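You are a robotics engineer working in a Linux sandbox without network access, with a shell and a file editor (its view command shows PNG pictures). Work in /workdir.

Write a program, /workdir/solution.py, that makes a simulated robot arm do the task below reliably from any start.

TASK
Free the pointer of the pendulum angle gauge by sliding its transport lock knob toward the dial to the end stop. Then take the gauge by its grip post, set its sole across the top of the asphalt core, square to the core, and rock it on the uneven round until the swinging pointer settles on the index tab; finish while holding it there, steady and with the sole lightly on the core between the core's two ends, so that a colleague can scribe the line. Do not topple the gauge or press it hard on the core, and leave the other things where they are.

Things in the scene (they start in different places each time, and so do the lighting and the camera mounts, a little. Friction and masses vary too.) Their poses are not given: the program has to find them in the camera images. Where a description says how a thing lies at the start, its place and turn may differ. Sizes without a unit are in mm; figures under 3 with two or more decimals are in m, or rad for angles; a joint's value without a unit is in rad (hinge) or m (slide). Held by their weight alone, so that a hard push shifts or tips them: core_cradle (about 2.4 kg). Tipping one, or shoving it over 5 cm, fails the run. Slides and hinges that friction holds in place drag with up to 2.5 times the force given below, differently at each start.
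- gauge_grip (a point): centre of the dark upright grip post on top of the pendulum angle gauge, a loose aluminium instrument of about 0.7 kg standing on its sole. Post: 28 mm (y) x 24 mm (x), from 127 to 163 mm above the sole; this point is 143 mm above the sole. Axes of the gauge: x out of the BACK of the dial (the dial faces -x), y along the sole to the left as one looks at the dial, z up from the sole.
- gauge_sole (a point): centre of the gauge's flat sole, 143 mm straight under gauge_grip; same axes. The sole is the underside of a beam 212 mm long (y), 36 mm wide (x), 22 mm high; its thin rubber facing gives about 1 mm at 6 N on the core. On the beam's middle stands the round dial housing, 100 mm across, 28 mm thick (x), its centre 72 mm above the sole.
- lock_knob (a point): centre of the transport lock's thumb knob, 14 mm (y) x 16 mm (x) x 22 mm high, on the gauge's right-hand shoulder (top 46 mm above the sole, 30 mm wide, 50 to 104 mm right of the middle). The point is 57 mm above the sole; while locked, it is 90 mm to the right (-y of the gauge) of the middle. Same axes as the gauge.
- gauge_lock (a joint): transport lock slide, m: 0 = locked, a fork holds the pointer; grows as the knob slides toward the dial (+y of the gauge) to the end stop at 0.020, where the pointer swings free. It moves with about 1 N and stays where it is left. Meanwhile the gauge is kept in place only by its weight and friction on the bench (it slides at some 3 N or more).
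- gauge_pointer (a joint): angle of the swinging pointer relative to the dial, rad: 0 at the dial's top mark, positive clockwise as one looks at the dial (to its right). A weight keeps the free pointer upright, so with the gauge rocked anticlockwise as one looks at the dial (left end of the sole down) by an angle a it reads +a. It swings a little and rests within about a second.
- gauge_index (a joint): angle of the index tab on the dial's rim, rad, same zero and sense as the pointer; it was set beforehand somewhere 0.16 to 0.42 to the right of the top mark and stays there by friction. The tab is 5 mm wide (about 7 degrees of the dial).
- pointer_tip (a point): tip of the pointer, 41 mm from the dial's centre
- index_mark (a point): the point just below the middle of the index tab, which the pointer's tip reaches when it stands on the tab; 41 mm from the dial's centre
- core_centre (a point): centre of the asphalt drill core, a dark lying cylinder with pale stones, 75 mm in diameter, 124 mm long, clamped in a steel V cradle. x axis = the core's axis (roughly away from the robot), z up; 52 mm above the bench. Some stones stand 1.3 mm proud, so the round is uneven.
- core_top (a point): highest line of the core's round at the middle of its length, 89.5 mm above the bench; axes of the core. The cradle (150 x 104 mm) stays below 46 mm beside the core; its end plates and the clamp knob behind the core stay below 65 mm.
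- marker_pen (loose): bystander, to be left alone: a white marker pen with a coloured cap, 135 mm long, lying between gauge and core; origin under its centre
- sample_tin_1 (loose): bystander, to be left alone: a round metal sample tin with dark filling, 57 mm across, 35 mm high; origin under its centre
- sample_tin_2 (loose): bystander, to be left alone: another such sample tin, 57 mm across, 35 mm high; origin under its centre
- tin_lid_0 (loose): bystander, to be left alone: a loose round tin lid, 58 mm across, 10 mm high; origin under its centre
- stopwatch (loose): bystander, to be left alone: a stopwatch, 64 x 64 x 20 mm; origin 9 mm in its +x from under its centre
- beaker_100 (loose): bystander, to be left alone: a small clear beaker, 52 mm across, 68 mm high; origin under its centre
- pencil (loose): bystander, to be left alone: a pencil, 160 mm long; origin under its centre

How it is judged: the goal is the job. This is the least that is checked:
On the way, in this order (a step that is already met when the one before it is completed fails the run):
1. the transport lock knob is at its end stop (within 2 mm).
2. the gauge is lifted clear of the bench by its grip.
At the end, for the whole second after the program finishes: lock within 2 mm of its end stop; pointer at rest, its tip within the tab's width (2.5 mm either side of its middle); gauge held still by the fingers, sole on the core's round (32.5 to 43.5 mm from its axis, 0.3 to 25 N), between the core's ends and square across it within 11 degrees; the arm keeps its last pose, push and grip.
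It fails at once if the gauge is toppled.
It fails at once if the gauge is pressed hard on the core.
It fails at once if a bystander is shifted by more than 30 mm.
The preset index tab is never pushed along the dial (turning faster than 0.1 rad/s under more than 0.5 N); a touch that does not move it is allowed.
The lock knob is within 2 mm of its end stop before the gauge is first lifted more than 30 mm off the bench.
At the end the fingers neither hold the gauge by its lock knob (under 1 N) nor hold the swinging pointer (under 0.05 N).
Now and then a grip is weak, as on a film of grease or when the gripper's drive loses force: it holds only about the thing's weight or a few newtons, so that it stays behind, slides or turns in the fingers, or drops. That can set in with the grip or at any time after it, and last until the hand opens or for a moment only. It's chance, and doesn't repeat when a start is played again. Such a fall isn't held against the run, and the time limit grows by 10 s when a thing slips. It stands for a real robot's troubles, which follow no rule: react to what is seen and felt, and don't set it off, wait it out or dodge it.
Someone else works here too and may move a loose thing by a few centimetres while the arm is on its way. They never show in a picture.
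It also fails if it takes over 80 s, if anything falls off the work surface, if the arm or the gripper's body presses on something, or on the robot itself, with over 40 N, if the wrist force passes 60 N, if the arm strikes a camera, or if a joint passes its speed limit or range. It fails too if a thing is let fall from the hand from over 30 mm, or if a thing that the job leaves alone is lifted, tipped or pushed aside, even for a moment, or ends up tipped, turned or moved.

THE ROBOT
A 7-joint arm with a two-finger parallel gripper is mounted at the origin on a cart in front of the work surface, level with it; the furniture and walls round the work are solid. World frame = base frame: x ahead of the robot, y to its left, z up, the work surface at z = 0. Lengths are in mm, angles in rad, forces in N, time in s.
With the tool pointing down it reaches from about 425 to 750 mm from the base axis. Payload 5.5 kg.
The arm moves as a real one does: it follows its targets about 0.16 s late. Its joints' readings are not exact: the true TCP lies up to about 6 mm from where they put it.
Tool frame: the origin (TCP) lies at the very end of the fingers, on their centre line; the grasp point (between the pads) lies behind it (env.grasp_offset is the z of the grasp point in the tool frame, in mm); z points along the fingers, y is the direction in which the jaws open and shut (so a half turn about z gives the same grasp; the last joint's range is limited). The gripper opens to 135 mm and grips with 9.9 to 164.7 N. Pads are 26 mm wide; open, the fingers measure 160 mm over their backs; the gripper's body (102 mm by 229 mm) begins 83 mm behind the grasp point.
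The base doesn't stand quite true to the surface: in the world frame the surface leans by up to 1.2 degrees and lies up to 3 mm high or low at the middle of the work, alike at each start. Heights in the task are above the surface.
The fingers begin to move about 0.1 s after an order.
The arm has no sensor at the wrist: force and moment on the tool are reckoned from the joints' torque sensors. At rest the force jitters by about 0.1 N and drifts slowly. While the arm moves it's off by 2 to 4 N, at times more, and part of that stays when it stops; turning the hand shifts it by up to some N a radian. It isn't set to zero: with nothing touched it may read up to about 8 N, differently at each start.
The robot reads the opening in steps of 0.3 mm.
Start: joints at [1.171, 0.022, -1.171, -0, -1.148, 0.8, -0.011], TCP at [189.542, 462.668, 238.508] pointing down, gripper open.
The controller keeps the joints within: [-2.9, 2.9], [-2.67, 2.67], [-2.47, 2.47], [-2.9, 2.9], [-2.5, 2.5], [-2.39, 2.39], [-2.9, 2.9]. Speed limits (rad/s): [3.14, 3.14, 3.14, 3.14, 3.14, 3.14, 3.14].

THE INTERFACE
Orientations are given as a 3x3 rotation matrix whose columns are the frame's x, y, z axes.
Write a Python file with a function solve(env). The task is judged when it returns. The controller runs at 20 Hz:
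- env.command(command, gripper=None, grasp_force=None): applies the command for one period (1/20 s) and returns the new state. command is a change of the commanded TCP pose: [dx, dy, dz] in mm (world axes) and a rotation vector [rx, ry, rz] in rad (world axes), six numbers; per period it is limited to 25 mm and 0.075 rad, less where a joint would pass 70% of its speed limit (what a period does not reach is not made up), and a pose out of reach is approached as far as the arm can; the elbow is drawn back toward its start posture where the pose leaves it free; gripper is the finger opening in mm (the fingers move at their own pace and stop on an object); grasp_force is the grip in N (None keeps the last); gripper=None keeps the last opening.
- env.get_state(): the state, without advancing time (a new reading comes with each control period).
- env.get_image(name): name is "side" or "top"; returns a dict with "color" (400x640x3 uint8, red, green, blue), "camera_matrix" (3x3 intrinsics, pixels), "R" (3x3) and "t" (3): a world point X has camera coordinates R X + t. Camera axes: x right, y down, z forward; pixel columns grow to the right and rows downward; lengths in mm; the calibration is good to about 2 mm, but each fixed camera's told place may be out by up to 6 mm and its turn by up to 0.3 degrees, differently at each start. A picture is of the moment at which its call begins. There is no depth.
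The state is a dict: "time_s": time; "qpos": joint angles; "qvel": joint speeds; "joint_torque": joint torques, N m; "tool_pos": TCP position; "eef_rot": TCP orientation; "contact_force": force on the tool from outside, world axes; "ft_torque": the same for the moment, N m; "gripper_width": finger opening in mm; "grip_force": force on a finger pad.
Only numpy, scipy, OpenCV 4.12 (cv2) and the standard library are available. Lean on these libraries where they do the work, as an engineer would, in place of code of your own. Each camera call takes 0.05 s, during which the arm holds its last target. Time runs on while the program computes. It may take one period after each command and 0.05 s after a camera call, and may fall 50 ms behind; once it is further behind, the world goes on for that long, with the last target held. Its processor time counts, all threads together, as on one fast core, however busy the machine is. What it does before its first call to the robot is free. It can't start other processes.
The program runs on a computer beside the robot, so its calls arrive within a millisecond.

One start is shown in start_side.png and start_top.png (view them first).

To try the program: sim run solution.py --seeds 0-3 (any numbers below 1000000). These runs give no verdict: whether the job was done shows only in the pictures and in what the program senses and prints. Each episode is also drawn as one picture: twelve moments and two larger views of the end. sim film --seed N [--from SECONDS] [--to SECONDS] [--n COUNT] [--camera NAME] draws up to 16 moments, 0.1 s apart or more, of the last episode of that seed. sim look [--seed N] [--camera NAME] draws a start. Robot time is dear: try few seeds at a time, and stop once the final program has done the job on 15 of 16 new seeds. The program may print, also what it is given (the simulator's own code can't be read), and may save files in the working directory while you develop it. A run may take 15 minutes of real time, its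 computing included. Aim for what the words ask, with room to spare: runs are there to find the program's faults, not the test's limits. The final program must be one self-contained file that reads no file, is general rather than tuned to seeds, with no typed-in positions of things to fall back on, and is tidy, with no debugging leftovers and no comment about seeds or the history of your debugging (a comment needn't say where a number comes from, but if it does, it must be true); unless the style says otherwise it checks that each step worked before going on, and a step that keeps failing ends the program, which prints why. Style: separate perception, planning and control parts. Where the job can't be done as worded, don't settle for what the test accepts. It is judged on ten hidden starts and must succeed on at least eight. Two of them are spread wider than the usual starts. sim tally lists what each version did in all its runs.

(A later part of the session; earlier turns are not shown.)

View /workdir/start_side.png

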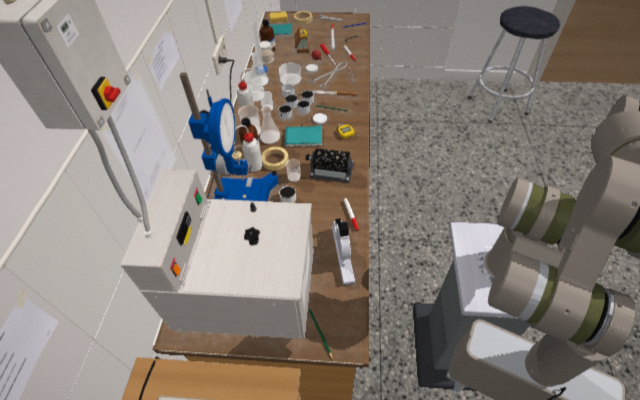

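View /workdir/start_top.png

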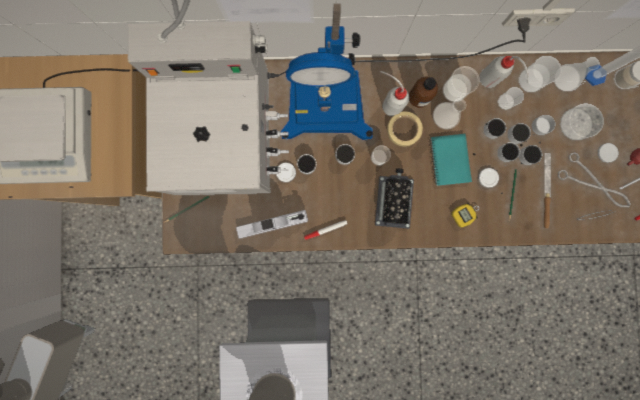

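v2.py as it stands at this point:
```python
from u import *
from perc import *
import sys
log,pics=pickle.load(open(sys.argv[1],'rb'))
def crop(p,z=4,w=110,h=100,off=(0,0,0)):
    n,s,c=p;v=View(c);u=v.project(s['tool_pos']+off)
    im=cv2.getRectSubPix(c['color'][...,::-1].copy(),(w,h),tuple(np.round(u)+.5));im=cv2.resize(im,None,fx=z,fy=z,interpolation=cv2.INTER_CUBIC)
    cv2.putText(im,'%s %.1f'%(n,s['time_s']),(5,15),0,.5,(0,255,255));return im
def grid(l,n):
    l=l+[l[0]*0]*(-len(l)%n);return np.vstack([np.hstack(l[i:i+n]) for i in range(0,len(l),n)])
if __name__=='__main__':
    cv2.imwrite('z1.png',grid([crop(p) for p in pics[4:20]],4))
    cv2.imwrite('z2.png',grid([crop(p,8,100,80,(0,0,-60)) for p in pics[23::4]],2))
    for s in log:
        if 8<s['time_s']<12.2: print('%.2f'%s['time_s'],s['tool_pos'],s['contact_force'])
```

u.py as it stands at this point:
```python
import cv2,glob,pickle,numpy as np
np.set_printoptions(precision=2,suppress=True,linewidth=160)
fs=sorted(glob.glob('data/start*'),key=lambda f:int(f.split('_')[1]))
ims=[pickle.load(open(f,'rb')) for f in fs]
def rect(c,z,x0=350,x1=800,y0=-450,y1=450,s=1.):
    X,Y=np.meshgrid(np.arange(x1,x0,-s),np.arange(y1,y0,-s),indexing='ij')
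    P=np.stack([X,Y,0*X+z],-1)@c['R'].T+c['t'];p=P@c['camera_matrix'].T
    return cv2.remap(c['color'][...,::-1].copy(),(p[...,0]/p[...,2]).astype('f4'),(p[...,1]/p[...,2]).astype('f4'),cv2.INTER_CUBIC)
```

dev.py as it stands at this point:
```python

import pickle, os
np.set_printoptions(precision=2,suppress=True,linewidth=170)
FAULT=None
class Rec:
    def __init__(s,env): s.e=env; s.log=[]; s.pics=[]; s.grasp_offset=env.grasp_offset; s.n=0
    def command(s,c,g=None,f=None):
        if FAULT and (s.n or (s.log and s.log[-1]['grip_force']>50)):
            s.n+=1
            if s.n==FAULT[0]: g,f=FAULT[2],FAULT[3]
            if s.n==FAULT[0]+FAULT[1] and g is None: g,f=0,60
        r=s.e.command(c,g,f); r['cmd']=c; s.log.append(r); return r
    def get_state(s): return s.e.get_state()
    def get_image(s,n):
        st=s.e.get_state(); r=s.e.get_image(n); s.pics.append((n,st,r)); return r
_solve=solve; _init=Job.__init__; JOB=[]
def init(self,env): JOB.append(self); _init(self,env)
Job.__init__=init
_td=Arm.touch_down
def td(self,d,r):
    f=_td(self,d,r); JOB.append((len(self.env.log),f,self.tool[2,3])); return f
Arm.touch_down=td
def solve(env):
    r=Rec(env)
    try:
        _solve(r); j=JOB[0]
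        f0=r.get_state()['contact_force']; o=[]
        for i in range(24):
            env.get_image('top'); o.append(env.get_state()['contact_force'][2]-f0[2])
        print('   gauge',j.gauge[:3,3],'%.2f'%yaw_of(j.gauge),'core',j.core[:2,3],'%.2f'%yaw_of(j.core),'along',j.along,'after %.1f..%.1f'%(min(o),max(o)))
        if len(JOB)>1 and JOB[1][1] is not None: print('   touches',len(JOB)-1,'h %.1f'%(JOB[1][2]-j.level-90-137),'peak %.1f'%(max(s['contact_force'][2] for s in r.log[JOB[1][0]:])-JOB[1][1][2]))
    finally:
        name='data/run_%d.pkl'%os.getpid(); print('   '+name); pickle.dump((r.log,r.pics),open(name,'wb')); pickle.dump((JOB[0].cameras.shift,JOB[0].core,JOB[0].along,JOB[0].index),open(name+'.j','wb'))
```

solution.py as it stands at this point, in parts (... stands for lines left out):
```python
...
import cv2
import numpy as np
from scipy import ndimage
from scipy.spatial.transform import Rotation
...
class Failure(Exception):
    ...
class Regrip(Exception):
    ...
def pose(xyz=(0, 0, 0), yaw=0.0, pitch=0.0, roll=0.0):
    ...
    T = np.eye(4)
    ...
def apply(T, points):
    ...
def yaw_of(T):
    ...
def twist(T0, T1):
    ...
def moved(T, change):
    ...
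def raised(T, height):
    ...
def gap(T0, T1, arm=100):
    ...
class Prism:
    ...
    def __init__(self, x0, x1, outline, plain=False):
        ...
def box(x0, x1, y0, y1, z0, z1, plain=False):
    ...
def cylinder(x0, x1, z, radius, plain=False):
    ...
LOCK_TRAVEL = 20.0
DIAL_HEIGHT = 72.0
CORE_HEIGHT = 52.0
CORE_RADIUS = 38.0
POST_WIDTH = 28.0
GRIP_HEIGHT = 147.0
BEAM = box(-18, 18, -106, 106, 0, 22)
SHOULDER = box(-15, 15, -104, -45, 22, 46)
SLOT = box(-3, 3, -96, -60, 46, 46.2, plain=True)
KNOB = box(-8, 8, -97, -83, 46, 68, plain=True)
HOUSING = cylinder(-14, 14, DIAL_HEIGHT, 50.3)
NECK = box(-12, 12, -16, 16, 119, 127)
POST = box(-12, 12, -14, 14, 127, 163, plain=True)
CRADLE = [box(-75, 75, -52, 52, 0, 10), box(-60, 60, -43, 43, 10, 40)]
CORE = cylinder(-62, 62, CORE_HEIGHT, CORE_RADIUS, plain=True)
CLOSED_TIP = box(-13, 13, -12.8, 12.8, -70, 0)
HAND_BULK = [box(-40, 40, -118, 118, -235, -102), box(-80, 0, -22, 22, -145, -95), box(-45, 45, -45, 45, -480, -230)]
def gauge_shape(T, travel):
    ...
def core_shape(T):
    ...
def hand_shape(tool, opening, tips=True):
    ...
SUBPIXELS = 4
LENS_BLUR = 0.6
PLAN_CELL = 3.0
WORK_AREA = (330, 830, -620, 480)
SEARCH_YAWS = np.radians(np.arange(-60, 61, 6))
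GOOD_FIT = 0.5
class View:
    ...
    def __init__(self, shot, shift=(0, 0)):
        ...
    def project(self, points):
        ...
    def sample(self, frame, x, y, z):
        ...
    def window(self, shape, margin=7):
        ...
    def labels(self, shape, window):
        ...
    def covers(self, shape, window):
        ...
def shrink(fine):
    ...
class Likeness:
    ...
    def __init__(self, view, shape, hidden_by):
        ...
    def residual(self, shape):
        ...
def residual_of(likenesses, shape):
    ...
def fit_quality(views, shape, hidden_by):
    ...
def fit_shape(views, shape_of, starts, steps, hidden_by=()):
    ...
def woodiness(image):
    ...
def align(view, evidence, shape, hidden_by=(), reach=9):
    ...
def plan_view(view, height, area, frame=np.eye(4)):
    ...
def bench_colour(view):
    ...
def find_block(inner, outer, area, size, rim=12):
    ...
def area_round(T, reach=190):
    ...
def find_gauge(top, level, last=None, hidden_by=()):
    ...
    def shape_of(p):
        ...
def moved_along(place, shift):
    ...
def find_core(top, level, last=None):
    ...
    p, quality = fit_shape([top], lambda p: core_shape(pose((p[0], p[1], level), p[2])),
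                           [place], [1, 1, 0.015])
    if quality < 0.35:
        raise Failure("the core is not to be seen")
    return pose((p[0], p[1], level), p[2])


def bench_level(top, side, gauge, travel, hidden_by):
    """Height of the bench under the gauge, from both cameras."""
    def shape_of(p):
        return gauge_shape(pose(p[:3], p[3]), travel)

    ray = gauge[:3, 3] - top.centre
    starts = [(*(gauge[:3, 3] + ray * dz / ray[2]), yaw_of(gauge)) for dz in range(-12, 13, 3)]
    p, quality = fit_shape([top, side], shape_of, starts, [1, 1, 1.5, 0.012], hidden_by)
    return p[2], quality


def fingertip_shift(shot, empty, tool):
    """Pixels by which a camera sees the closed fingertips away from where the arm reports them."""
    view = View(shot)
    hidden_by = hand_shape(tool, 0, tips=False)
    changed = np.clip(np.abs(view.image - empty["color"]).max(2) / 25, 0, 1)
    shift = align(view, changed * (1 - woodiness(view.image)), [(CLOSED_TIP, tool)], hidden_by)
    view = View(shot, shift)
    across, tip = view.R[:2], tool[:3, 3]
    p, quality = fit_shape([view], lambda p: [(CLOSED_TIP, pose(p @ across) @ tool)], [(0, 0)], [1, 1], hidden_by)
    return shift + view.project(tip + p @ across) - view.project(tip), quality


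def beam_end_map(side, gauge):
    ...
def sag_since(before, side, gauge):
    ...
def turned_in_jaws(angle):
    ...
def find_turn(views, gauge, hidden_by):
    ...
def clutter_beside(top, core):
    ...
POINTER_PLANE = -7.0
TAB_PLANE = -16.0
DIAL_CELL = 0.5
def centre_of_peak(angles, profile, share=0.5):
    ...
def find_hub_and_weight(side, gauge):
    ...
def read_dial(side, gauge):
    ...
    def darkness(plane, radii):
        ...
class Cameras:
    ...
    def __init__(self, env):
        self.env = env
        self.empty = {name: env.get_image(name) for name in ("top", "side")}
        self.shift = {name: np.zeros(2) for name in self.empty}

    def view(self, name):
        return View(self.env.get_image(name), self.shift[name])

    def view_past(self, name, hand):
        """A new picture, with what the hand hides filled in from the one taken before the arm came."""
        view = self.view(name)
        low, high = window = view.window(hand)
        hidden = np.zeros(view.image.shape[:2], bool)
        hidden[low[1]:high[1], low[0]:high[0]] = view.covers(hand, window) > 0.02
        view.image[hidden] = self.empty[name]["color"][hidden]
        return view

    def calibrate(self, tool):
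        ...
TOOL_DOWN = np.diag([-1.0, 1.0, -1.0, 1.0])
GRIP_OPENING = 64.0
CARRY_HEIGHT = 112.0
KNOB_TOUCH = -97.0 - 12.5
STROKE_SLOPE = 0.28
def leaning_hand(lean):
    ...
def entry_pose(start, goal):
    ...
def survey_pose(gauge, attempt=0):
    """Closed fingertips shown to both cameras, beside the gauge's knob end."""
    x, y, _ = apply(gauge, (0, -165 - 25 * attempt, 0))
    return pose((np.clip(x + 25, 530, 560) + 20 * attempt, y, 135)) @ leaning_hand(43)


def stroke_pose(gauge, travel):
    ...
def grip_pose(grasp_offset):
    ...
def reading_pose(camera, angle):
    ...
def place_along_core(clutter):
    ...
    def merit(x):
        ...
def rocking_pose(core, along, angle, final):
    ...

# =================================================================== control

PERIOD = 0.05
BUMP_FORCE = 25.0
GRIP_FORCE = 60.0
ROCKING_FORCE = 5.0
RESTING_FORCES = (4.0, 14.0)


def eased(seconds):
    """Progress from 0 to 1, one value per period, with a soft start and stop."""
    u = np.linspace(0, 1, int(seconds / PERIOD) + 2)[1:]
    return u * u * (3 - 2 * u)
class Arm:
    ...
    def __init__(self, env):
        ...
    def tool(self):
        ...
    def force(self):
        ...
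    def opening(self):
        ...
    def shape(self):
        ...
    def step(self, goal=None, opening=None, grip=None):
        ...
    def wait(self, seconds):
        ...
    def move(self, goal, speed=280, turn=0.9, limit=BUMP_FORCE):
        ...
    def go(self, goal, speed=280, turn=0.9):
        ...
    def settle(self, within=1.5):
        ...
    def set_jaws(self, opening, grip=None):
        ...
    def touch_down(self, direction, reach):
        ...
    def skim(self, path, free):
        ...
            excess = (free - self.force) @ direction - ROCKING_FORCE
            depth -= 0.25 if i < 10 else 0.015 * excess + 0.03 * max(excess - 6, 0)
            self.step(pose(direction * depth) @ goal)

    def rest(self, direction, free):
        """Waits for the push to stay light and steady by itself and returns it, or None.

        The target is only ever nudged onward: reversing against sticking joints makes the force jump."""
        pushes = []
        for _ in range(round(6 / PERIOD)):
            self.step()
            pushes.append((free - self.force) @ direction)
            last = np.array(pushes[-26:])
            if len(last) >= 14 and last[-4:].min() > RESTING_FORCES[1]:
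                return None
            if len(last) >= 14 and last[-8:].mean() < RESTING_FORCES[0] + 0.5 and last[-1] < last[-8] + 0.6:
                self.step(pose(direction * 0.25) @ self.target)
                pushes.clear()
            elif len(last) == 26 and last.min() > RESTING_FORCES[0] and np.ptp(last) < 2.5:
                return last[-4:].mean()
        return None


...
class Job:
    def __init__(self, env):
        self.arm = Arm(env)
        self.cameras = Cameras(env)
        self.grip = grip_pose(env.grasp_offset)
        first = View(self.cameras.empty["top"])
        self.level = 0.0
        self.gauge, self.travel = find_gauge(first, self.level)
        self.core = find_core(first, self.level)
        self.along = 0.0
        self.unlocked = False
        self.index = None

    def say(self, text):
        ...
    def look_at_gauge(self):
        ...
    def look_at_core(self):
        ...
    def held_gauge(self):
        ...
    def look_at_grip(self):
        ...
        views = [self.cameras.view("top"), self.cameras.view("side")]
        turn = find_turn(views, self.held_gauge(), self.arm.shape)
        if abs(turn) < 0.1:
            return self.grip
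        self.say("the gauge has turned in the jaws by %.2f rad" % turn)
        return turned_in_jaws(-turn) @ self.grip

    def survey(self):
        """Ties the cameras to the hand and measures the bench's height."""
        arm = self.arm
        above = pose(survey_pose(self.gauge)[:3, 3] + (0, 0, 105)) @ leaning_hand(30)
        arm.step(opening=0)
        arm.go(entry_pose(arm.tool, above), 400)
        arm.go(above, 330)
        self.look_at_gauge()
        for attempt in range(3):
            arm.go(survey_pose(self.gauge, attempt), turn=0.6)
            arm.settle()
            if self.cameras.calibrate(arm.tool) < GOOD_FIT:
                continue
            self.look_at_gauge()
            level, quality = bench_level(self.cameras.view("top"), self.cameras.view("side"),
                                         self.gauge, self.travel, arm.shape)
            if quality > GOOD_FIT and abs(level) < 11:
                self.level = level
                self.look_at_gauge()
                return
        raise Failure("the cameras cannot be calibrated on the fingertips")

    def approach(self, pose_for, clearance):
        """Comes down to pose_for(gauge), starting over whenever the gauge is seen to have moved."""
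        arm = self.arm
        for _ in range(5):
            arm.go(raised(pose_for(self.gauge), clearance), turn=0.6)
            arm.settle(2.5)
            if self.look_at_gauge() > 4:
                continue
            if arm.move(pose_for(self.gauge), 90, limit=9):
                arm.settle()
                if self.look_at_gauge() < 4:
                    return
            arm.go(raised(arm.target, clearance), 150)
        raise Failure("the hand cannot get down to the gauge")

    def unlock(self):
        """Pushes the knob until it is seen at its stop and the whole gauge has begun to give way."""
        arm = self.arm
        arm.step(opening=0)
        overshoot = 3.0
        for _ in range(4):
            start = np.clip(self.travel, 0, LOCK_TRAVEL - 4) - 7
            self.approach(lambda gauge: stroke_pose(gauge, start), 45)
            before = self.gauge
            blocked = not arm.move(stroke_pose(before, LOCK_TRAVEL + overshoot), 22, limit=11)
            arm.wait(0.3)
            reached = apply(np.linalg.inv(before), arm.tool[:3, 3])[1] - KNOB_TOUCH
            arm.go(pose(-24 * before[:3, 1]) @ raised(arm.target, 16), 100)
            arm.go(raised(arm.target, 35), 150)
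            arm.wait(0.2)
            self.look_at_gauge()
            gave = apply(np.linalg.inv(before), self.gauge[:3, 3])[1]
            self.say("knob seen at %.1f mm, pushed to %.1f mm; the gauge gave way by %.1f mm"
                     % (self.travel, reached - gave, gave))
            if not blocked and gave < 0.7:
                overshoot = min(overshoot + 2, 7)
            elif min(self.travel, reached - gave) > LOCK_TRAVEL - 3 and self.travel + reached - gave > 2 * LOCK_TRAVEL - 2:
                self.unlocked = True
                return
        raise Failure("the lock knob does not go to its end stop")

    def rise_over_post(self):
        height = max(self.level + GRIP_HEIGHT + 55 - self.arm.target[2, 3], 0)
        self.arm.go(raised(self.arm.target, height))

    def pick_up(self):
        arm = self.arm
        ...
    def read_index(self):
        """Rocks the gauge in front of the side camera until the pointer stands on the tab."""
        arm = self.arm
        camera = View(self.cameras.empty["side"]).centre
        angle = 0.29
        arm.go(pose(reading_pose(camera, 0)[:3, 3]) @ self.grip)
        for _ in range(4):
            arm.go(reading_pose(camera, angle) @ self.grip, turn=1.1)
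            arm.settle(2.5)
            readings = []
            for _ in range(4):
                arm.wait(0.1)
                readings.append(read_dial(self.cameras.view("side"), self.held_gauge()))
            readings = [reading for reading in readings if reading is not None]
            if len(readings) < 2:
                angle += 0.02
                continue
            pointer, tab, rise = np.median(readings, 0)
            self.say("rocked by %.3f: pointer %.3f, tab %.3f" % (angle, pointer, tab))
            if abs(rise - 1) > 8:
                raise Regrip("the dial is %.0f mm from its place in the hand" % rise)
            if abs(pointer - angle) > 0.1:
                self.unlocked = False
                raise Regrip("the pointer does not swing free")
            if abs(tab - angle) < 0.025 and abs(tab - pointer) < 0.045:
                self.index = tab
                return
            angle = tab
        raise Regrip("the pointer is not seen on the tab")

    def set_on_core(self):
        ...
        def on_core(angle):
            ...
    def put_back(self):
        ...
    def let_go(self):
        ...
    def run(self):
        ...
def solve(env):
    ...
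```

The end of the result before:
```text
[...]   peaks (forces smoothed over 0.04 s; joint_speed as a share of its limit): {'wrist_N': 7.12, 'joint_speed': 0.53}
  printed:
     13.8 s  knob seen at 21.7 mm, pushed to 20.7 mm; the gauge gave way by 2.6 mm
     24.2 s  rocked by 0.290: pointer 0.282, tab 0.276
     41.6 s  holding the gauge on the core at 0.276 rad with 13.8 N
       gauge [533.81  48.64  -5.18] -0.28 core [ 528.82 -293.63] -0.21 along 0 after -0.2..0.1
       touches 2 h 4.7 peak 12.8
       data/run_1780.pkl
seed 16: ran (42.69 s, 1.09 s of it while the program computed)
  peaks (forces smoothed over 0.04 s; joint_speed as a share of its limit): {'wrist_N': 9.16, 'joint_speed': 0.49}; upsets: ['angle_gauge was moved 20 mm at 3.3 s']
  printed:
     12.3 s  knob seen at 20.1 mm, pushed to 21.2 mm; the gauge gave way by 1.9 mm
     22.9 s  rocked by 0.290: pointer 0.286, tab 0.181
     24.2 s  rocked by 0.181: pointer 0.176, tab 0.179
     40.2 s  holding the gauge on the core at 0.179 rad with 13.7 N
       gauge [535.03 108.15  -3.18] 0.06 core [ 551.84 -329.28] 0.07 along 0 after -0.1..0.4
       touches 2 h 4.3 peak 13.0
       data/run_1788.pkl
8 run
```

```bash
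cd /workdir; python3 - data/run_1735.pkl <<'E'
from v2 import *
print(pickle.load(open('data/run_1735.pkl.j','rb'))[0])
cv2.imwrite('z1.png',grid([crop(p,4,110,100,(0,40,0)) for p in pics[2:]],4))
for s in log[::2]:
    if s['time_s']>6: print('%.2f'%s['time_s'],s['tool_pos'],s['contact_force'],s['qpos'])
log,pics=pickle.load(open('data/run_1730.pkl','rb'))
for s in log:
    if 34.5<s['time_s']<37.6: print('%.2f'%s['time_s'],s['tool_pos'],s['contact_force'],s['grip_force'],s['gripper_width'])
cv2.imwrite('z2.png',grid([crop(p,8,56,40,(0,40,0)) for p in pics[3:20]],4))
E
sim film --seed 9 --from 9 --to 12 --n 8 --camera side
```

View /workdir/z1.png

View /workdir/z2.png

```text
{'top': array([-0.44, -1.27]), 'side': array([0.24, 2.79])}
6.24 [ 530.18 -207.18  135.58] [-4.87 -4.49 -2.72] [-0.95 -0.61 -2.16  0.65 -1.08  0.1  -1.08]
6.34 [ 530.32 -207.52  136.32] [-6.09 -5.16 -3.63] [-0.95 -0.61 -2.16  0.65 -1.08  0.09 -1.08]
6.44 [ 529.76 -205.02  137.56] [-3.79 -5.73 -2.48] [-0.94 -0.62 -2.16  0.64 -1.09  0.09 -1.05]
6.54 [ 522.56 -195.98  133.21] [-4.55 -3.83 -1.38] [-0.92 -0.64 -2.17  0.61 -1.1   0.08 -1.  ]
6.64 [ 513.22 -183.9   127.65] [-4.11 -3.65 -1.55] [-0.89 -0.67 -2.18  0.56 -1.13  0.07 -0.93]
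6.74 [ 503.05 -170.87  121.71] [-5.93 -3.89 -2.83] [-0.84 -0.7  -2.18  0.52 -1.15  0.06 -0.85]
6.84 [ 493.54 -159.31  116.27] [-6.04 -3.34 -2.38] [-0.8  -0.72 -2.19  0.48 -1.17  0.05 -0.78]
6.94 [ 486.53 -151.4   112.37] [-5.82 -4.71 -2.27] [-0.77 -0.74 -2.19  0.45 -1.19  0.04 -0.73]
7.04 [ 483.17 -147.77  110.5 ] [-6.87 -4.46 -2.41] [-0.76 -0.74 -2.19  0.43 -1.2   0.04 -0.7 ]
7.14 [ 481.48 -146.1   109.3 ] [-5.97 -4.46 -2.56] [-0.75 -0.75 -2.19  0.43 -1.2   0.04 -0.69]
7.24 [ 480.68 -145.43  108.62] [-5.27 -4.3  -3.4 ] [-0.75 -0.75 -2.19  0.42 -1.2   0.04 -0.69]
7.48 [ 479.98 -144.89  108.03] [-5.16 -4.77 -3.22] [-0.75 -0.75 -2.19  0.42 -1.2   0.04 -0.69]
7.58 [ 477.23 -147.39  107.56] [-4.08 -3.06 -1.98] [-0.76 -0.75 -2.19  0.42 -1.21  0.04 -0.7 ]
7.68 [ 470.86 -152.93  107.16] [-5.07 -3.64 -2.48] [-0.78 -0.76 -2.2   0.43 -1.21  0.05 -0.72]
7.78 [ 464.96 -155.33  107.16] [-5.64 -3.92 -2.07] [-0.82 -0.78 -2.21  0.44 -1.22  0.06 -0.75]
7.88 [ 461.85 -155.92  107.27] [-5.7  -3.78 -2.83] [-0.84 -0.78 -2.21  0.45 -1.23  0.06 -0.77]
7.98 [ 460.87 -156.01  107.42] [-5.12 -3.67 -3.02] [-0.84 -0.78 -2.21  0.46 -1.23  0.07 -0.77]
8.23 [ 460.38 -155.58  107.44] [-5.7  -3.86 -3.25] [-0.85 -0.79 -2.21  0.46 -1.23  0.07 -0.77]
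8.33 [ 460.28 -155.33  107.11] [-6.   -4.24 -2.83] [-0.85 -0.79 -2.21  0.46 -1.23  0.07 -0.77]
8.43 [ 459.63 -154.22  105.12] [-6.25 -4.01 -2.98] [-0.85 -0.79 -2.22  0.46 -1.23  0.07 -0.78]
8.53 [ 458.24 -151.88  101.  ] [-6.85 -4.06 -3.06] [-0.85 -0.79 -2.22  0.46 -1.23  0.07 -0.78]
8.63 [ 458.02 -151.15   96.36] [-6.92 -1.73 -2.24] [-0.85 -0.79 -2.23  0.46 -1.23  0.07 -0.79]
8.73 [ 459.88 -153.51   92.36] [-5.42 -2.44 -1.14] [-0.85 -0.79 -2.25  0.47 -1.22  0.06 -0.8 ]
8.83 [ 460.63 -154.36   85.96] [-5.08 -2.9  -1.75] [-0.85 -0.78 -2.26  0.47 -1.21  0.05 -0.81]
8.93 [ 460.95 -154.64   79.01] [-4.74 -4.01 -3.29] [-0.85 -0.78 -2.27  0.47 -1.2   0.04 -0.81]
9.03 [ 463.32 -155.87   75.7 ] [-11.21   0.69  26.85] [-0.85 -0.77 -2.28  0.48 -1.2   0.03 -0.82]
9.13 [ 464.54 -156.22   76.  ] [-10.07  -2.42  18.73] [-0.85 -0.77 -2.28  0.48 -1.2   0.03 -0.82]
9.23 [ 464.49 -156.13   76.38] [-7.74 -4.73  4.96] [-0.85 -0.77 -2.28  0.48 -1.2   0.03 -0.82]
9.33 [ 464.4  -154.88   79.87] [-5.82 -2.5  -2.65] [-0.85 -0.77 -2.27  0.48 -1.2   0.03 -0.81]
34.54 [532.14  24.56 135.46] [5.08 4.9  3.05] 0.0 63.93600000000001
34.59 [532.16  24.59 134.33] [4.63 4.7  2.77] 0.0 63.93600000000001
34.64 [532.18  24.6  133.61] [5.02 5.   2.76] 0.0 63.93600000000001
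34.69 [532.21  24.54 133.22] [4.85 4.92 2.9 ] 0.0 63.93600000000001
34.74 [532.24  24.29 133.01] [5.21 5.21 3.05] 0.0 63.93600000000001
35.16 [532.4   23.44 133.2 ] [4.94 5.74 3.58] 0.0 63.93600000000001
35.21 [532.42  23.44 133.29] [4.89 5.64 3.78] 0.0 63.93600000000001
35.26 [532.44  23.43 133.34] [4.86 5.7  3.67] 0.0 59.616
35.31 [532.44  23.43 133.37] [4.92 5.53 3.77] 0.0 51.552
35.36 [532.45  23.43 133.38] [4.73 5.71 3.68] 0.0 42.048
35.41 [532.45  23.43 133.39] [4.72 5.68 3.69] 0.0 32.256
35.46 [532.59  23.45 133.37] [5.74 4.65 3.88] 60.0265771150589 27.648
35.51 [532.58  23.44 133.37] [5.22 5.33 3.91] 60.01648485660553 27.648
35.56 [532.58  23.44 133.37] [5.4  5.25 4.  ] 60.01563549041748 27.648
35.66 [532.58  23.44 133.36] [5.11 4.59 4.03] 22.431238889694214 27.936
35.71 [532.58  23.44 133.36] [5.19 4.45 4.04] 19.80321764945984 27.936
35.76 [532.58  23.44 133.37] [5.2  4.49 4.19] 19.516490399837494 27.936
35.81 [532.57  23.44 133.36] [5.09 4.55 4.15] 19.4824281334877 27.936
35.86 [532.58  23.44 133.36] [5.17 4.59 4.21] 19.47874367237091 27.936
35.91 [532.58  23.44 133.37] [5.17 4.52 4.16] 19.47797566652298 27.936
35.96 [532.58  23.44 133.37] [5.21 4.55 4.05] 19.478465616703033 27.936
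36.01 [532.58  23.44 133.36] [5.02 4.53 4.16] 19.477803111076355 27.936
36.06 [532.57  23.44 133.36] [5.24 4.61 4.27] 19.47793811559677 27.936
36.11 [532.59  23.43 133.33] [4.81 4.33 6.72] 19.47538733482361 27.936
36.16 [532.53  23.47 132.92] [3.9  4.72 6.03] 19.477497339248657 27.936
36.21 [532.44  23.49 132.47] [4.4  6.19 5.98] 19.47947770357132 27.936
36.26 [532.35  23.49 132.09] [4.6  6.49 6.13] 19.476867020130157 27.936
36.31 [532.33  23.34 131.87] [4.81 7.56 6.52] 19.478696286678314 27.936
36.36 [532.24  22.89 131.68] [4.19 5.84 4.89] 0.0 32.256
36.41 [532.18  22.63 131.55] [4.06 5.35 5.29] 0.0 40.32
36.46 [532.13  22.58 131.46] [4.36 5.29 4.95] 0.0 49.824
36.51 [532.1   22.57 131.42] [4.02 5.27 4.96] 0.0 58.464
36.56 [532.09  22.56 131.39] [3.97 5.38 5.16] 0.0 62.208
36.61 [532.09  22.56 131.39] [4.12 5.31 5.2 ] 0.0 63.36
36.66 [532.09  22.56 131.39] [4.09 5.46 5.19] 0.0 63.647999999999996
36.71 [532.09  22.56 131.39] [4.05 5.46 4.99] 0.0 63.93600000000001
36.76 [532.08  22.56 131.38] [4.06 5.23 5.07] 0.0 63.93600000000001
36.81 [532.08  22.56 131.38] [4.03 5.32 5.04] 0.0 63.93600000000001
36.86 [532.47  22.78 131.53] [4.53 4.84 5.08] 0.0 63.93600000000001
36.91 [532.66  22.88 131.61] [4.14 4.83 5.24] 0.0 63.93600000000001
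36.96 [532.66  22.88 131.61] [4.1  4.85 5.39] 0.0 63.93600000000001
37.01 [532.66  22.88 131.61] [4.27 4.85 5.4 ] 0.0 63.93600000000001
37.06 [532.92  22.99 132.09] [2.94 4.28 2.49] 0.0 63.93600000000001
37.11 [534.69  23.62 135.83] [5.29 6.57 2.64] 0.0 63.93600000000001
37.16 [535.06  23.2  141.37] [4.16 6.59 2.6 ] 0.0 63.93600000000001
37.21 [534.54  22.13 148.3 ] [3.65 7.52 3.63] 0.0 63.93600000000001
37.26 [534.33  21.2  156.43] [4.38 7.27 3.72] 0.0 63.93600000000001
37.31 [534.56  20.98 164.86] [4.34 7.68 3.71] 0.0 63.93600000000001
37.36 [534.83  21.28 172.87] [5.79 8.17 3.29] 0.0 63.93600000000001
37.41 [534.93  21.54 180.22] [5.27 7.41 3.49] 0.0 63.93600000000001
37.46 [534.67  21.62 186.62] [4.65 7.05 3.39] 0.0 63.93600000000001
picture: /workdir/pics/part_0_9.png
```

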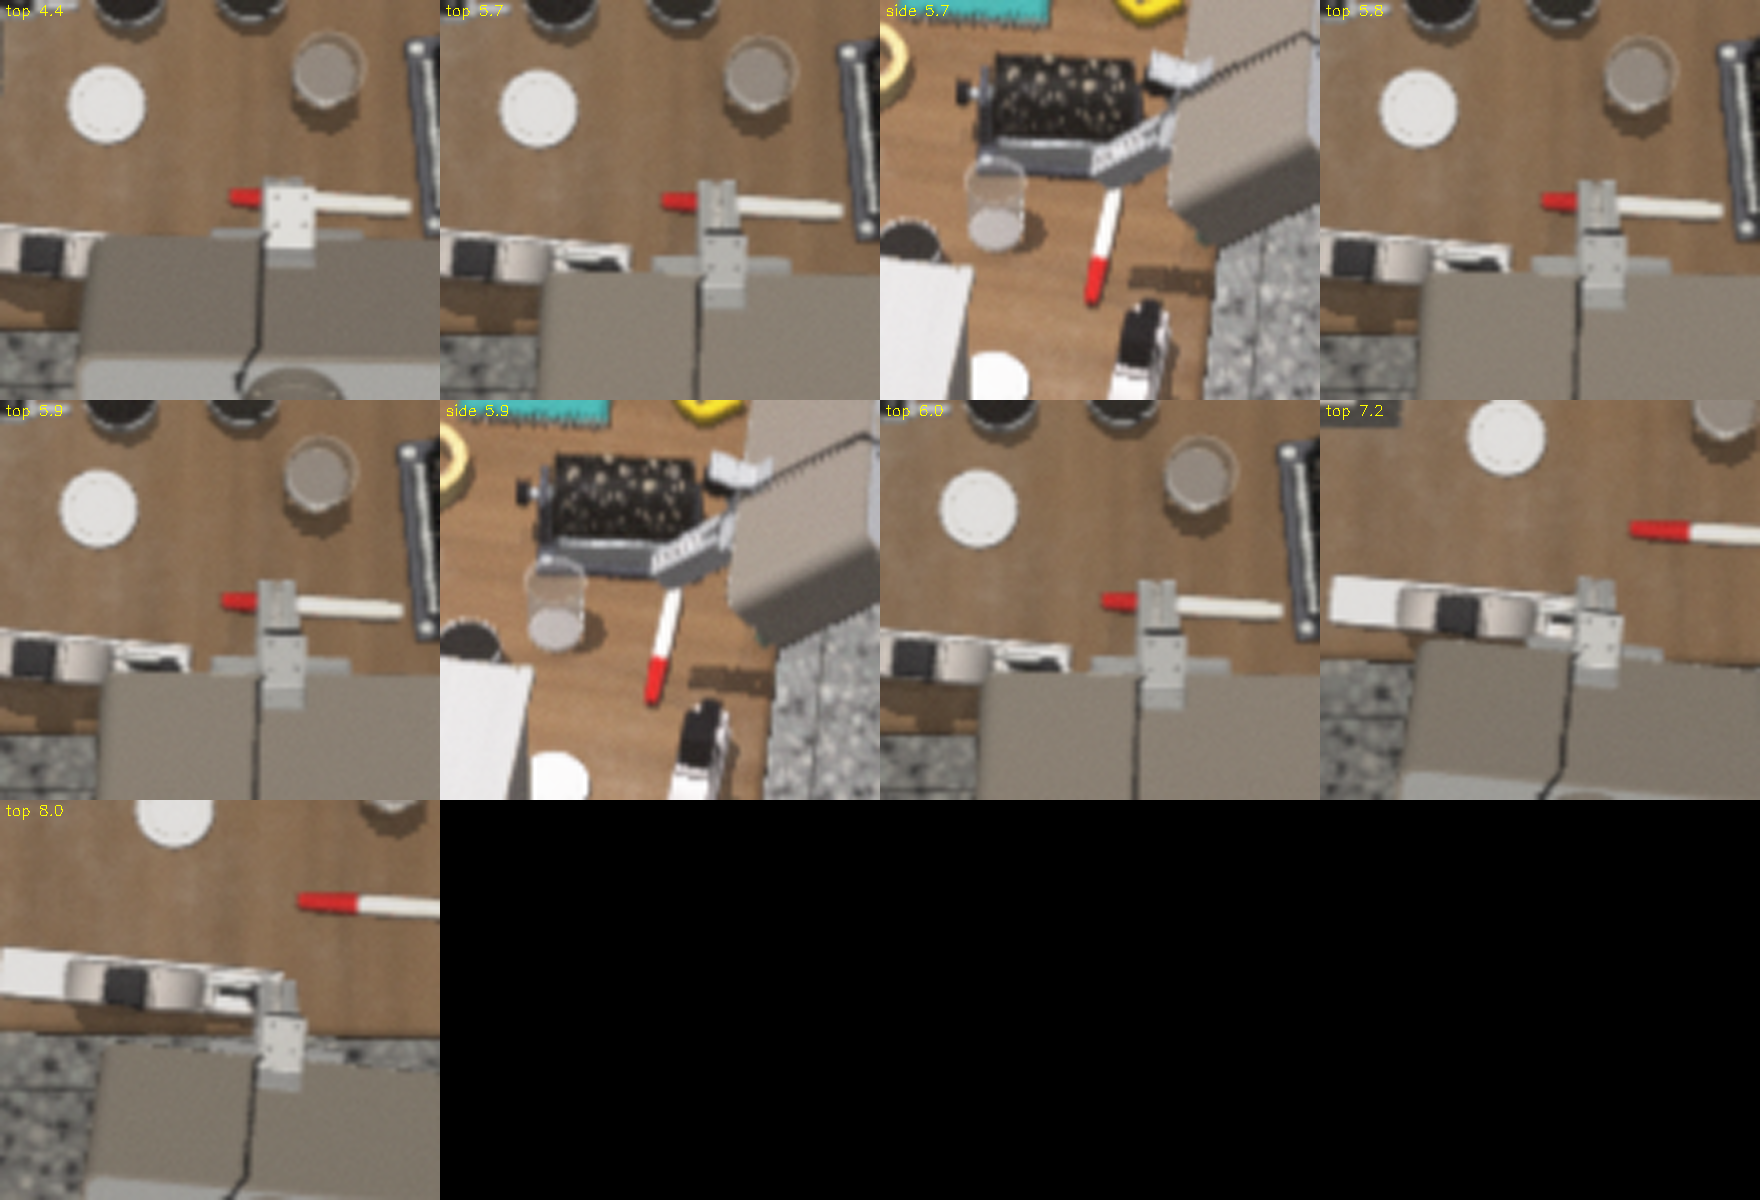

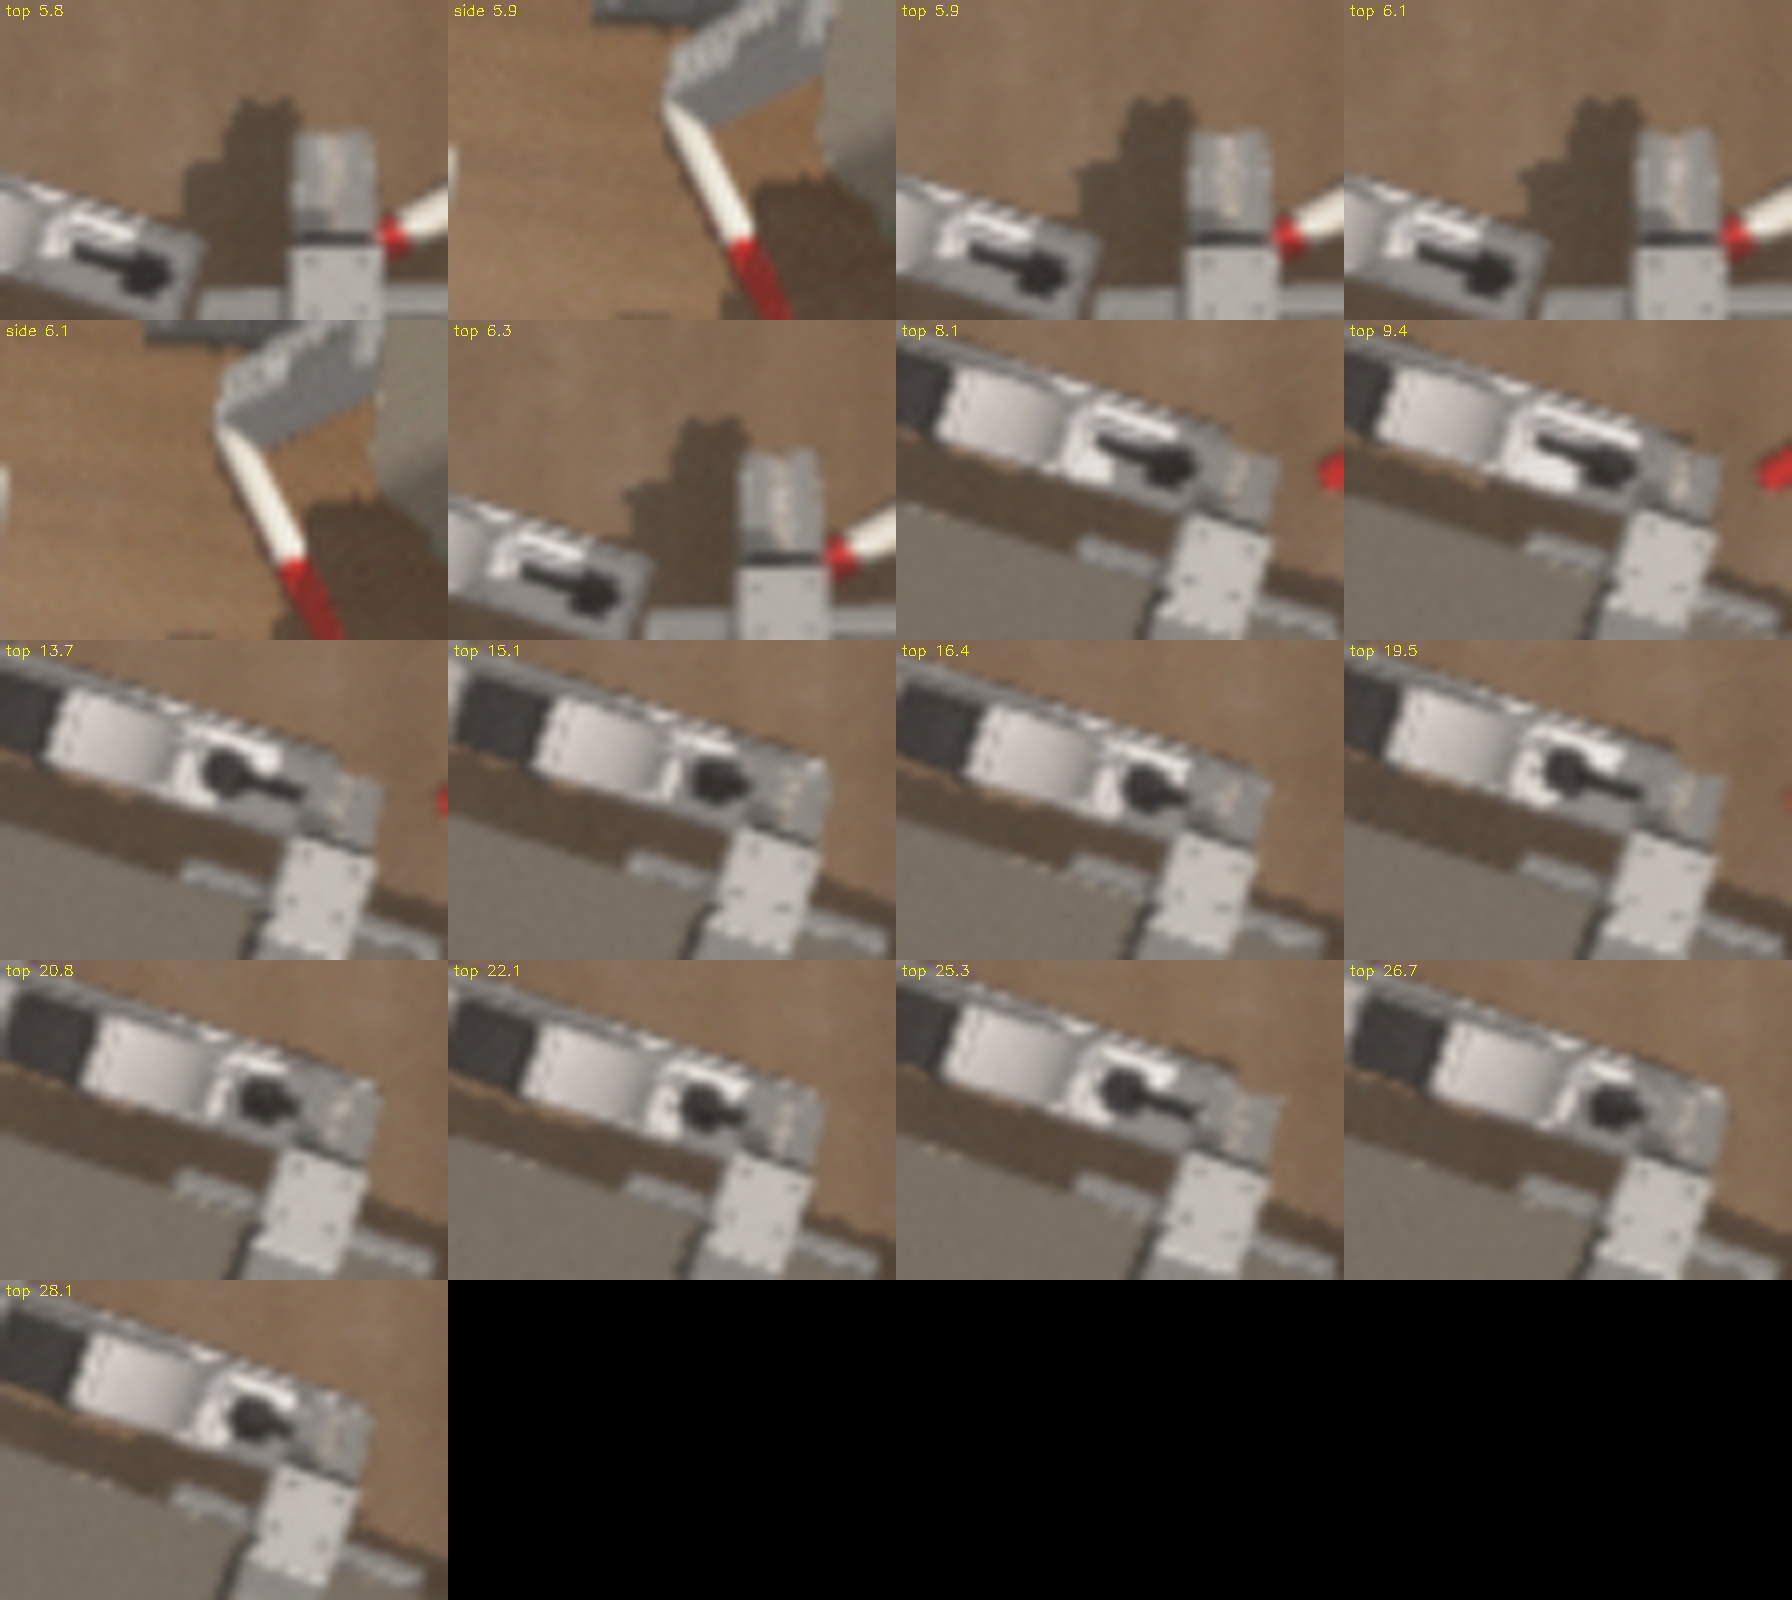

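```bash
cd /workdir; cat > t5.py <<'E'
from u import *
import sys
for f in sys.argv[1:]:
  log,pics=pickle.load(open('data/run_%s.pkl'%f,'rb'))
  F=np.array([s['contact_force'] for s in log]);P=np.array([s['tool_pos'] for s in log]);C=np.array([s['cmd'] for s in log])
  c=np.cumsum(C[:,:3],0)+[189.542, 462.668, 238.508]
  ends=[k for k in range(len(log)-400,len(log)) if C[k,2]>.4 and -.3<C[k-1,2]<-.15]
  for k in ends[1:]:
    sl=slice(k-16,k+60,2); print(f,'F  ',(F[sl,2]-np.median(F[k-20:k-6,2])).round(0).astype(int)); print('     err',((P-c)[sl,2]*10).round(0).astype(int))
E
python3 t5.py 1730 1732 1731 1763 1771 1780 1788
```

```text
1730 F   [ 1  0  0  0  0  0  0  3  6  6  6  6  6  6  6  5  8  8 15 15 15 15 15 15 14  1 -1  0 -1  0  0  0  0 -1  0  0  0  0]
     err [  3   2   7  10  12  13  14  18  12  12  12  12  12  12  12  12  12  12  11  11   6  -7 -23 -41 -56 -61 -51 -32 -24 -15 -10  -5   0   5   9  14  25  24]
1730 F   [ 1  0  0 -1  0  0  0  3  6  6  4  3  2  2  1  4  4  4  4  4  5  3  3  3  3  3  3  6  7  7  7 11 12 13 13 13 13 13]
     err [29 17  5 -3  1  6  7 10  6  6  7  7  7  8  8  6  5  5  5  5  5  6  6  9  9  9  9  7  7  7  7  7  6  6  6  6  6  6]
1732 F   [ 0  0  0  0  0 -1  1  3  6  6  6  6  6  6  6  6  6  6 10 10 11 11 11 11 12 12 12 12 12 12 12]
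     err [ 5  4  3  6 10  9 11 15  9  9  9  9  9  9  9  9  9  9  8  8  8  8  7  7  7  7  7  7  7  7  7]
1731 F   [0 0 1 1 2 1 1 4 6 7 7 7 7 7 7 7 7 7 7 6 7 6]
     err [19 23 22  9  7  7  5  7  1  1  1  1  1  1  1  1  1  1  1  1  1  1]
1763 F   [ 0  0  0  0  0  0  2  3  6  6  6  6  6  6  6 10 11 12 11 12 12 12 12 12 12 12 12 13 13]
     err [ 4  9 10 11 12 13 17 20 14 14 14 14 14 14 14 13 13 13 13 13 13 13 13 13 13 13 13 13 13]
1771 F   [ 0  0  0  0  0  0  1  4  7  7  8  7  7  7  7 10 11 11 11 11 12 12 12 12 12 12 13 12 12 12 12 12  5  0 -1 -2 -1 -2]
     err [  4   1   5   9   9  11  12  15   9   9   9   9   9   9   9   9   9   9   9   9   9   9   9   9   9   9   9   7  -3 -20 -39 -56 -63 -56 -37 -20 -13  -8]
1771 F   [ 2  0 -1 -1  0  0  1  2  5  5  4  3  2  2  2  2  2  2  1  3  3  6 10 12 12 13 13 13 13 13 13 12 -1  0  1  1  1  1]
     err [ 33  20   8   0   2   4   9  11   7   7   7   7   7   7   7   8  10  10  10   9   9   9   7   7   7   6   6   5  -6 -23 -42 -58 -57 -36 -26 -18  -9  -6]
1771 F   [ 2 -1  0  0  0 -1  0  3  6  2  2  2  1  1  1  1  1  1  1  1  1  1  3  3  3  3  3  3  3  3  3  3  3  3  3  5  7  7]
     err [22  8 -3 -6 -5 -5  1  5  0  2  2  2  3  3  3  3  5  5  5  5  5  5  3  3  3  3  6  6  6  6  6  6  6  6  8  8  6  7]
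1780 F   [-1 -1  0  1  0  1  1  3  6  6  6  6  6  5  2  2  2  4  4  4  4  4  4  4  4  5  6  6  6  7  8  8  8  8  8  8  8 10]
     err [ 5  3  2  0 -1  3  5  8  3  3  1  0  0  0  3  4  6  3  3  3  3  3  3  5  5  5  4  4  4  4  4  4  4  4  4  4  4  3]
1788 F   [ 0  0  0  0  0  0  2  3  6  6  6  6  6  6  6  6  6 10 10 10 11 11 11 12 12 12 12 13 12 13 13 13 13 13 13]
     err [ 3  6  6  7  8  9 12 16 10 10 10 10 10 10 10 10 10  9  9  9  9  9  8  8  8  8  8  8  8  8  8  8  8  8  8]
```

```bash
cd /workdir; python3 - <<'E'
s=open('solution.py').read()
def sub(a,b):
    global s
    assert s.count(a)==1,a
    s=s.replace(a,b)
def rep(a,b,new):
    global s
    i=s.index(a); j=s.index(b,i) if b else len(s); s=s[:i]+new+s[j:]
sub('''        The target is only ever nudged onward: reversing against sticking joints makes the force jump."""
        pushes = []
''','''        The target is put where the tool has stopped, so that the servos do not wind up, and is only
        ever nudged onward: reversing against sticking joints makes the force jump."""
        self.wait(0.15)
        self.step(pose(direction * 0.1) @ self.tool)
        pushes = []
''')
sub("RESTING_FORCES = (4.0, 14.0)","RESTING_FORCES = (4.0, 15.0)")
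rep("def bench_level","def fingertip_shift",'''def bench_level(top, side, last):
    """Height of the bench under the gauge, from both cameras, and the quality of the fit."""
    gauge, travel = find_gauge(top, 0.0, last)
    ray = gauge[:3, 3] - top.centre
    starts = [(*(gauge[:3, 3] + ray * dz / ray[2]), yaw_of(gauge)) for dz in range(-12, 13, 3)]
    p, quality = fit_shape([top, side], lambda p: gauge_shape(pose(p[:3], p[3]), travel), starts, [1, 1, 1.5, 0.012])
    return p[2], quality


''')
sub('''    def view_past(self''','''    def first_view(self, name):
        """The picture taken before the arm came over the bench."""
        return View(self.empty[name], self.shift[name])

    def view_past(self''')
sub('first = View(self.cameras.empty["top"])','first = self.cameras.first_view("top")')
sub('View(self.cameras.empty["side"]).centre','self.cameras.first_view("side").centre')
rep("    def survey(self)","    def approach",'''    def survey(self):
        """Ties the cameras to the hand and measures the bench's height."""
        arm, cameras, first_seen = self.arm, self.cameras, self.gauge
        above = pose(survey_pose(first_seen)[:3, 3] + (0, 0, 105)) @ leaning_hand(30)
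        arm.step(opening=0)
        arm.go(entry_pose(arm.tool, above), 400)
        arm.go(above, 330)
        for attempt in range(3):
            arm.go(survey_pose(first_seen, attempt), turn=0.6)
            arm.settle()
            if cameras.calibrate(arm.tool) < GOOD_FIT:
                continue
            self.level, quality = bench_level(cameras.first_view("top"), cameras.first_view("side"), first_seen)
            if quality > GOOD_FIT and abs(self.level) < 10:
                self.look_at_gauge()
                return
        raise Failure("the cameras cannot be calibrated on the fingertips")

''')
sub("(0, -165 - 25 * attempt, 0)","(0, -185 - 25 * attempt, 0)")
rep("    def unlock(self)","    def rise_over",'''    def stroke(self, end):
        """One push of the knob toward the given travel.

        Returns the travel that the fingers' advance implies, and whether something beyond the
        knob's own drag was met: a rise in force, or the whole gauge giving way."""
        arm = self.arm
        self.approach(lambda gauge: stroke_pose(gauge, -8), 45)
        before = self.gauge
        blocked = not arm.move(stroke_pose(before, end), 22, limit=11)
        arm.wait(0.3)
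        reached = apply(np.linalg.inv(before), arm.tool[:3, 3])[1] - KNOB_TOUCH
        arm.go(pose(-30 * before[:3, 1]) @ raised(arm.target, 20), 100)
        arm.go(raised(arm.target, 35), 150)
        arm.wait(0.2)
        self.look_at_gauge()
        gave = apply(np.linalg.inv(before), self.gauge[:3, 3])[1]
        self.say("knob seen at %.1f mm, pushed to %.1f mm; the gauge gave way by %.1f mm"
                 % (self.travel, reached - gave, gave))
        return reached - gave, blocked or gave > 0.7

    def unlock(self):
        """Strokes the knob until it has clearly gone its full travel, or nearly so and goes no further."""
        self.arm.step(opening=0)
        end, last = LOCK_TRAVEL + 3, -np.inf
        for _ in range(4):
            pushed, stopped = self.stroke(end)
            near = min(pushed, self.travel) > LOCK_TRAVEL - 4
            full = (pushed + self.travel) / 2 > LOCK_TRAVEL - 0.8
            if stopped and near and (full or pushed - last < 1.2):
                self.unlocked = True
                return
            end, last = pushed + 3.5 if stopped and near else min(end + 2, LOCK_TRAVEL + 7), pushed
        raise Failure("the lock knob does not go to its end stop")

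''')
open('solution.py','w').write(s)
E
sed -i "s/^    r=Rec(env)/    r=Rec(env); s0=env.get_state(); assert abs(s0['tool_pos'][2]-238.508)<.05 or print(s0['tool_pos']) is None/" dev.py
cat solution.py dev.py > r.py; sim run r.py --seeds 9,10,17-22 | grep -v drawn
```

```text
seed 9: ran (44.42 s, 1.37 s of it while the program computed)
  peaks (forces smoothed over 0.04 s; joint_speed as a share of its limit): {'wrist_N': 7.95, 'joint_speed': 0.49}; upsets: ['angle_gauge was moved 22 mm at 6.9 s']
  printed:
    [189.36 462.36 237.97]
     14.7 s  knob seen at 20.8 mm, pushed to 21.4 mm; the gauge gave way by 1.8 mm
     24.7 s  rocked by 0.290: pointer 0.283, tab 0.164
     26.0 s  rocked by 0.164: pointer 0.158, tab 0.166
     41.9 s  holding the gauge on the core at 0.166 rad with 12.9 N
       gauge [465.13 -53.7   -1.36] -0.08 core [ 578.89 -363.51] 0.10 along -14 after -0.1..0.3
       touches 2 h 2.3 peak 12.9
       data/run_1931.pkl
seed 10: ran (46.74 s, 1.74 s of it while the program computed)
  peaks (forces smoothed over 0.04 s; joint_speed as a share of its limit): {'wrist_N': 8.34, 'joint_speed': 0.54}
  printed:
    [189.37 462.36 237.96]
     13.7 s  knob seen at 19.1 mm, pushed to 19.8 mm; the gauge gave way by 3.5 mm
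     23.9 s  rocked by 0.290: pointer 0.275, tab 0.263
     25.0 s  rocked by 0.263: pointer 0.249, tab 0.266
     44.2 s  holding the gauge on the core at 0.266 rad with 7.9 N
       gauge [522.78  11.89  -4.78] -0.35 core [ 515.15 -350.78] 0.07 along 0 after 0.1..0.6
       touches 2 h 4.8 peak 9.9
       data/run_1937.pkl
seed 17: ran (41.92 s, 1.17 s of it while the program computed)
  peaks (forces smoothed over 0.04 s; joint_speed as a share of its limit): {'wrist_N': 8.16, 'joint_speed': 0.49}
  printed:
    [189.37 462.36 237.96]
     12.7 s  knob seen at 21.7 mm, pushed to 21.6 mm; the gauge gave way by 1.7 mm
     23.2 s  rocked by 0.290: pointer 0.295, tab 0.349
     24.4 s  rocked by 0.349: pointer 0.345, tab 0.357
     39.4 s  holding the gauge on the core at 0.357 rad with 12.1 N
       gauge [488.9   48.04  -3.65] -0.14 core [ 578.39 -361.46] -0.06 along -34 after -0.1..0.3
       touches 2 h 4.2 peak 10.2
       data/run_1933.pkl
seed 18: ran (52.9 s, 2.15 s of it while the program computed)
  peaks (forces smoothed over 0.04 s; joint_speed as a share of its limit): {'wrist_N': 7.48, 'joint_speed': 0.5}; upsets: ['angle_gauge was moved 35 mm at 6.1 s']
  printed:
    [189.37 462.36 237.96]
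     13.6 s  knob seen at 21.8 mm, pushed to 22.0 mm; the gauge gave way by 0.8 mm
     31.4 s  rocked by 0.290: pointer 0.274, tab 0.285
     50.4 s  holding the gauge on the core at 0.285 rad with 7.5 N
       gauge [506.35 142.28  -3.52] -0.17 core [ 534.99 -375.52] -0.08 along 0 after -0.2..3.8
       touches 2 h 5.7 peak 7.9
       data/run_1932.pkl
seed 19: ran (46.48 s, 1.27 s of it while the program computed)
  peaks (forces smoothed over 0.04 s; joint_speed as a share of its limit): {'wrist_N': 9.44, 'joint_speed': 0.58}
  printed:
    [189.37 462.36 237.96]
     12.9 s  knob seen at 21.2 mm, pushed to 19.6 mm; the gauge gave way by 3.4 mm
     23.5 s  rocked by 0.290: pointer 0.288, tab 0.239
     24.7 s  rocked by 0.239: pointer 0.229, tab 0.234
     43.9 s  holding the gauge on the core at 0.234 rad with 5.0 N
       gauge [522.69  94.26  -4.44] -0.32 core [ 624.45 -243.83] -0.10 along 0 after -0.1..0.2
       touches 2 h 3.6 peak 12.0
       data/run_1967.pkl
seed 20: ran (42.67 s, 1.42 s of it while the program computed)
  peaks (forces smoothed over 0.04 s; joint_speed as a share of its limit): {'wrist_N': 9.58, 'joint_speed': 0.51}; upsets: ['angle_gauge was moved 26 mm at 3.6 s']
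  printed:
    [189.37 462.36 237.96]
     13.4 s  knob seen at 20.3 mm, pushed to 19.6 mm; the gauge gave way by 3.7 mm
     23.4 s  rocked by 0.290: pointer 0.283, tab 0.319
     24.5 s  rocked by 0.319: pointer 0.320, tab 0.326
     40.1 s  holding the gauge on the core at 0.326 rad with 13.0 N
       gauge [519.99 -30.81  -2.19] -0.03 core [ 549.05 -416.35] 0.14 along 0 after -0.3..0.1
       touches 2 h 3.6 peak 9.4
       data/run_1975.pkl
seed 21: ran (48.58 s, 1.43 s of it while the program computed)
  peaks (forces smoothed over 0.04 s; joint_speed as a share of its limit): {'wrist_N': 6.94, 'joint_speed': 0.4}
  printed:
    [189.37 462.36 237.97]
     12.8 s  knob seen at 19.9 mm, pushed to 18.4 mm; the gauge gave way by 4.7 mm
     19.2 s  knob seen at 21.1 mm, pushed to 18.2 mm; the gauge gave way by 3.7 mm
     30.2 s  rocked by 0.290: pointer 0.281, tab 0.323
     31.3 s  rocked by 0.323: pointer 0.320, tab 0.316
     46.1 s  holding the gauge on the core at 0.316 rad with 12.3 N
       gauge [499.84 131.36   4.04] 0.37 core [ 612.95 -301.11] -0.25 along 34 after -0.1..0.1
       touches 2 h 2.0 peak 9.6
       data/run_1984.pkl
seed 22: ran (45.61 s, 1.71 s of it while the program computed)
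  peaks (forces smoothed over 0.04 s; joint_speed as a share of its limit): {'wrist_N': 7.03, 'joint_speed': 0.48}
  printed:
    [189.37 462.36 237.96]
     13.7 s  knob seen at 19.9 mm, pushed to 21.6 mm; the gauge gave way by 1.7 mm
     24.0 s  rocked by 0.290: pointer 0.270, tab 0.177
     25.3 s  rocked by 0.177: pointer 0.167, tab 0.164
     43.1 s  holding the gauge on the core at 0.164 rad with 8.8 N
       gauge [528.9   21.82  -2.91] -0.23 core [ 564.67 -304.16] 0.06 along 0 after 0.1..1.0
       touches 2 h 4.0 peak 9.7
       data/run_1992.pkl
8 run
```

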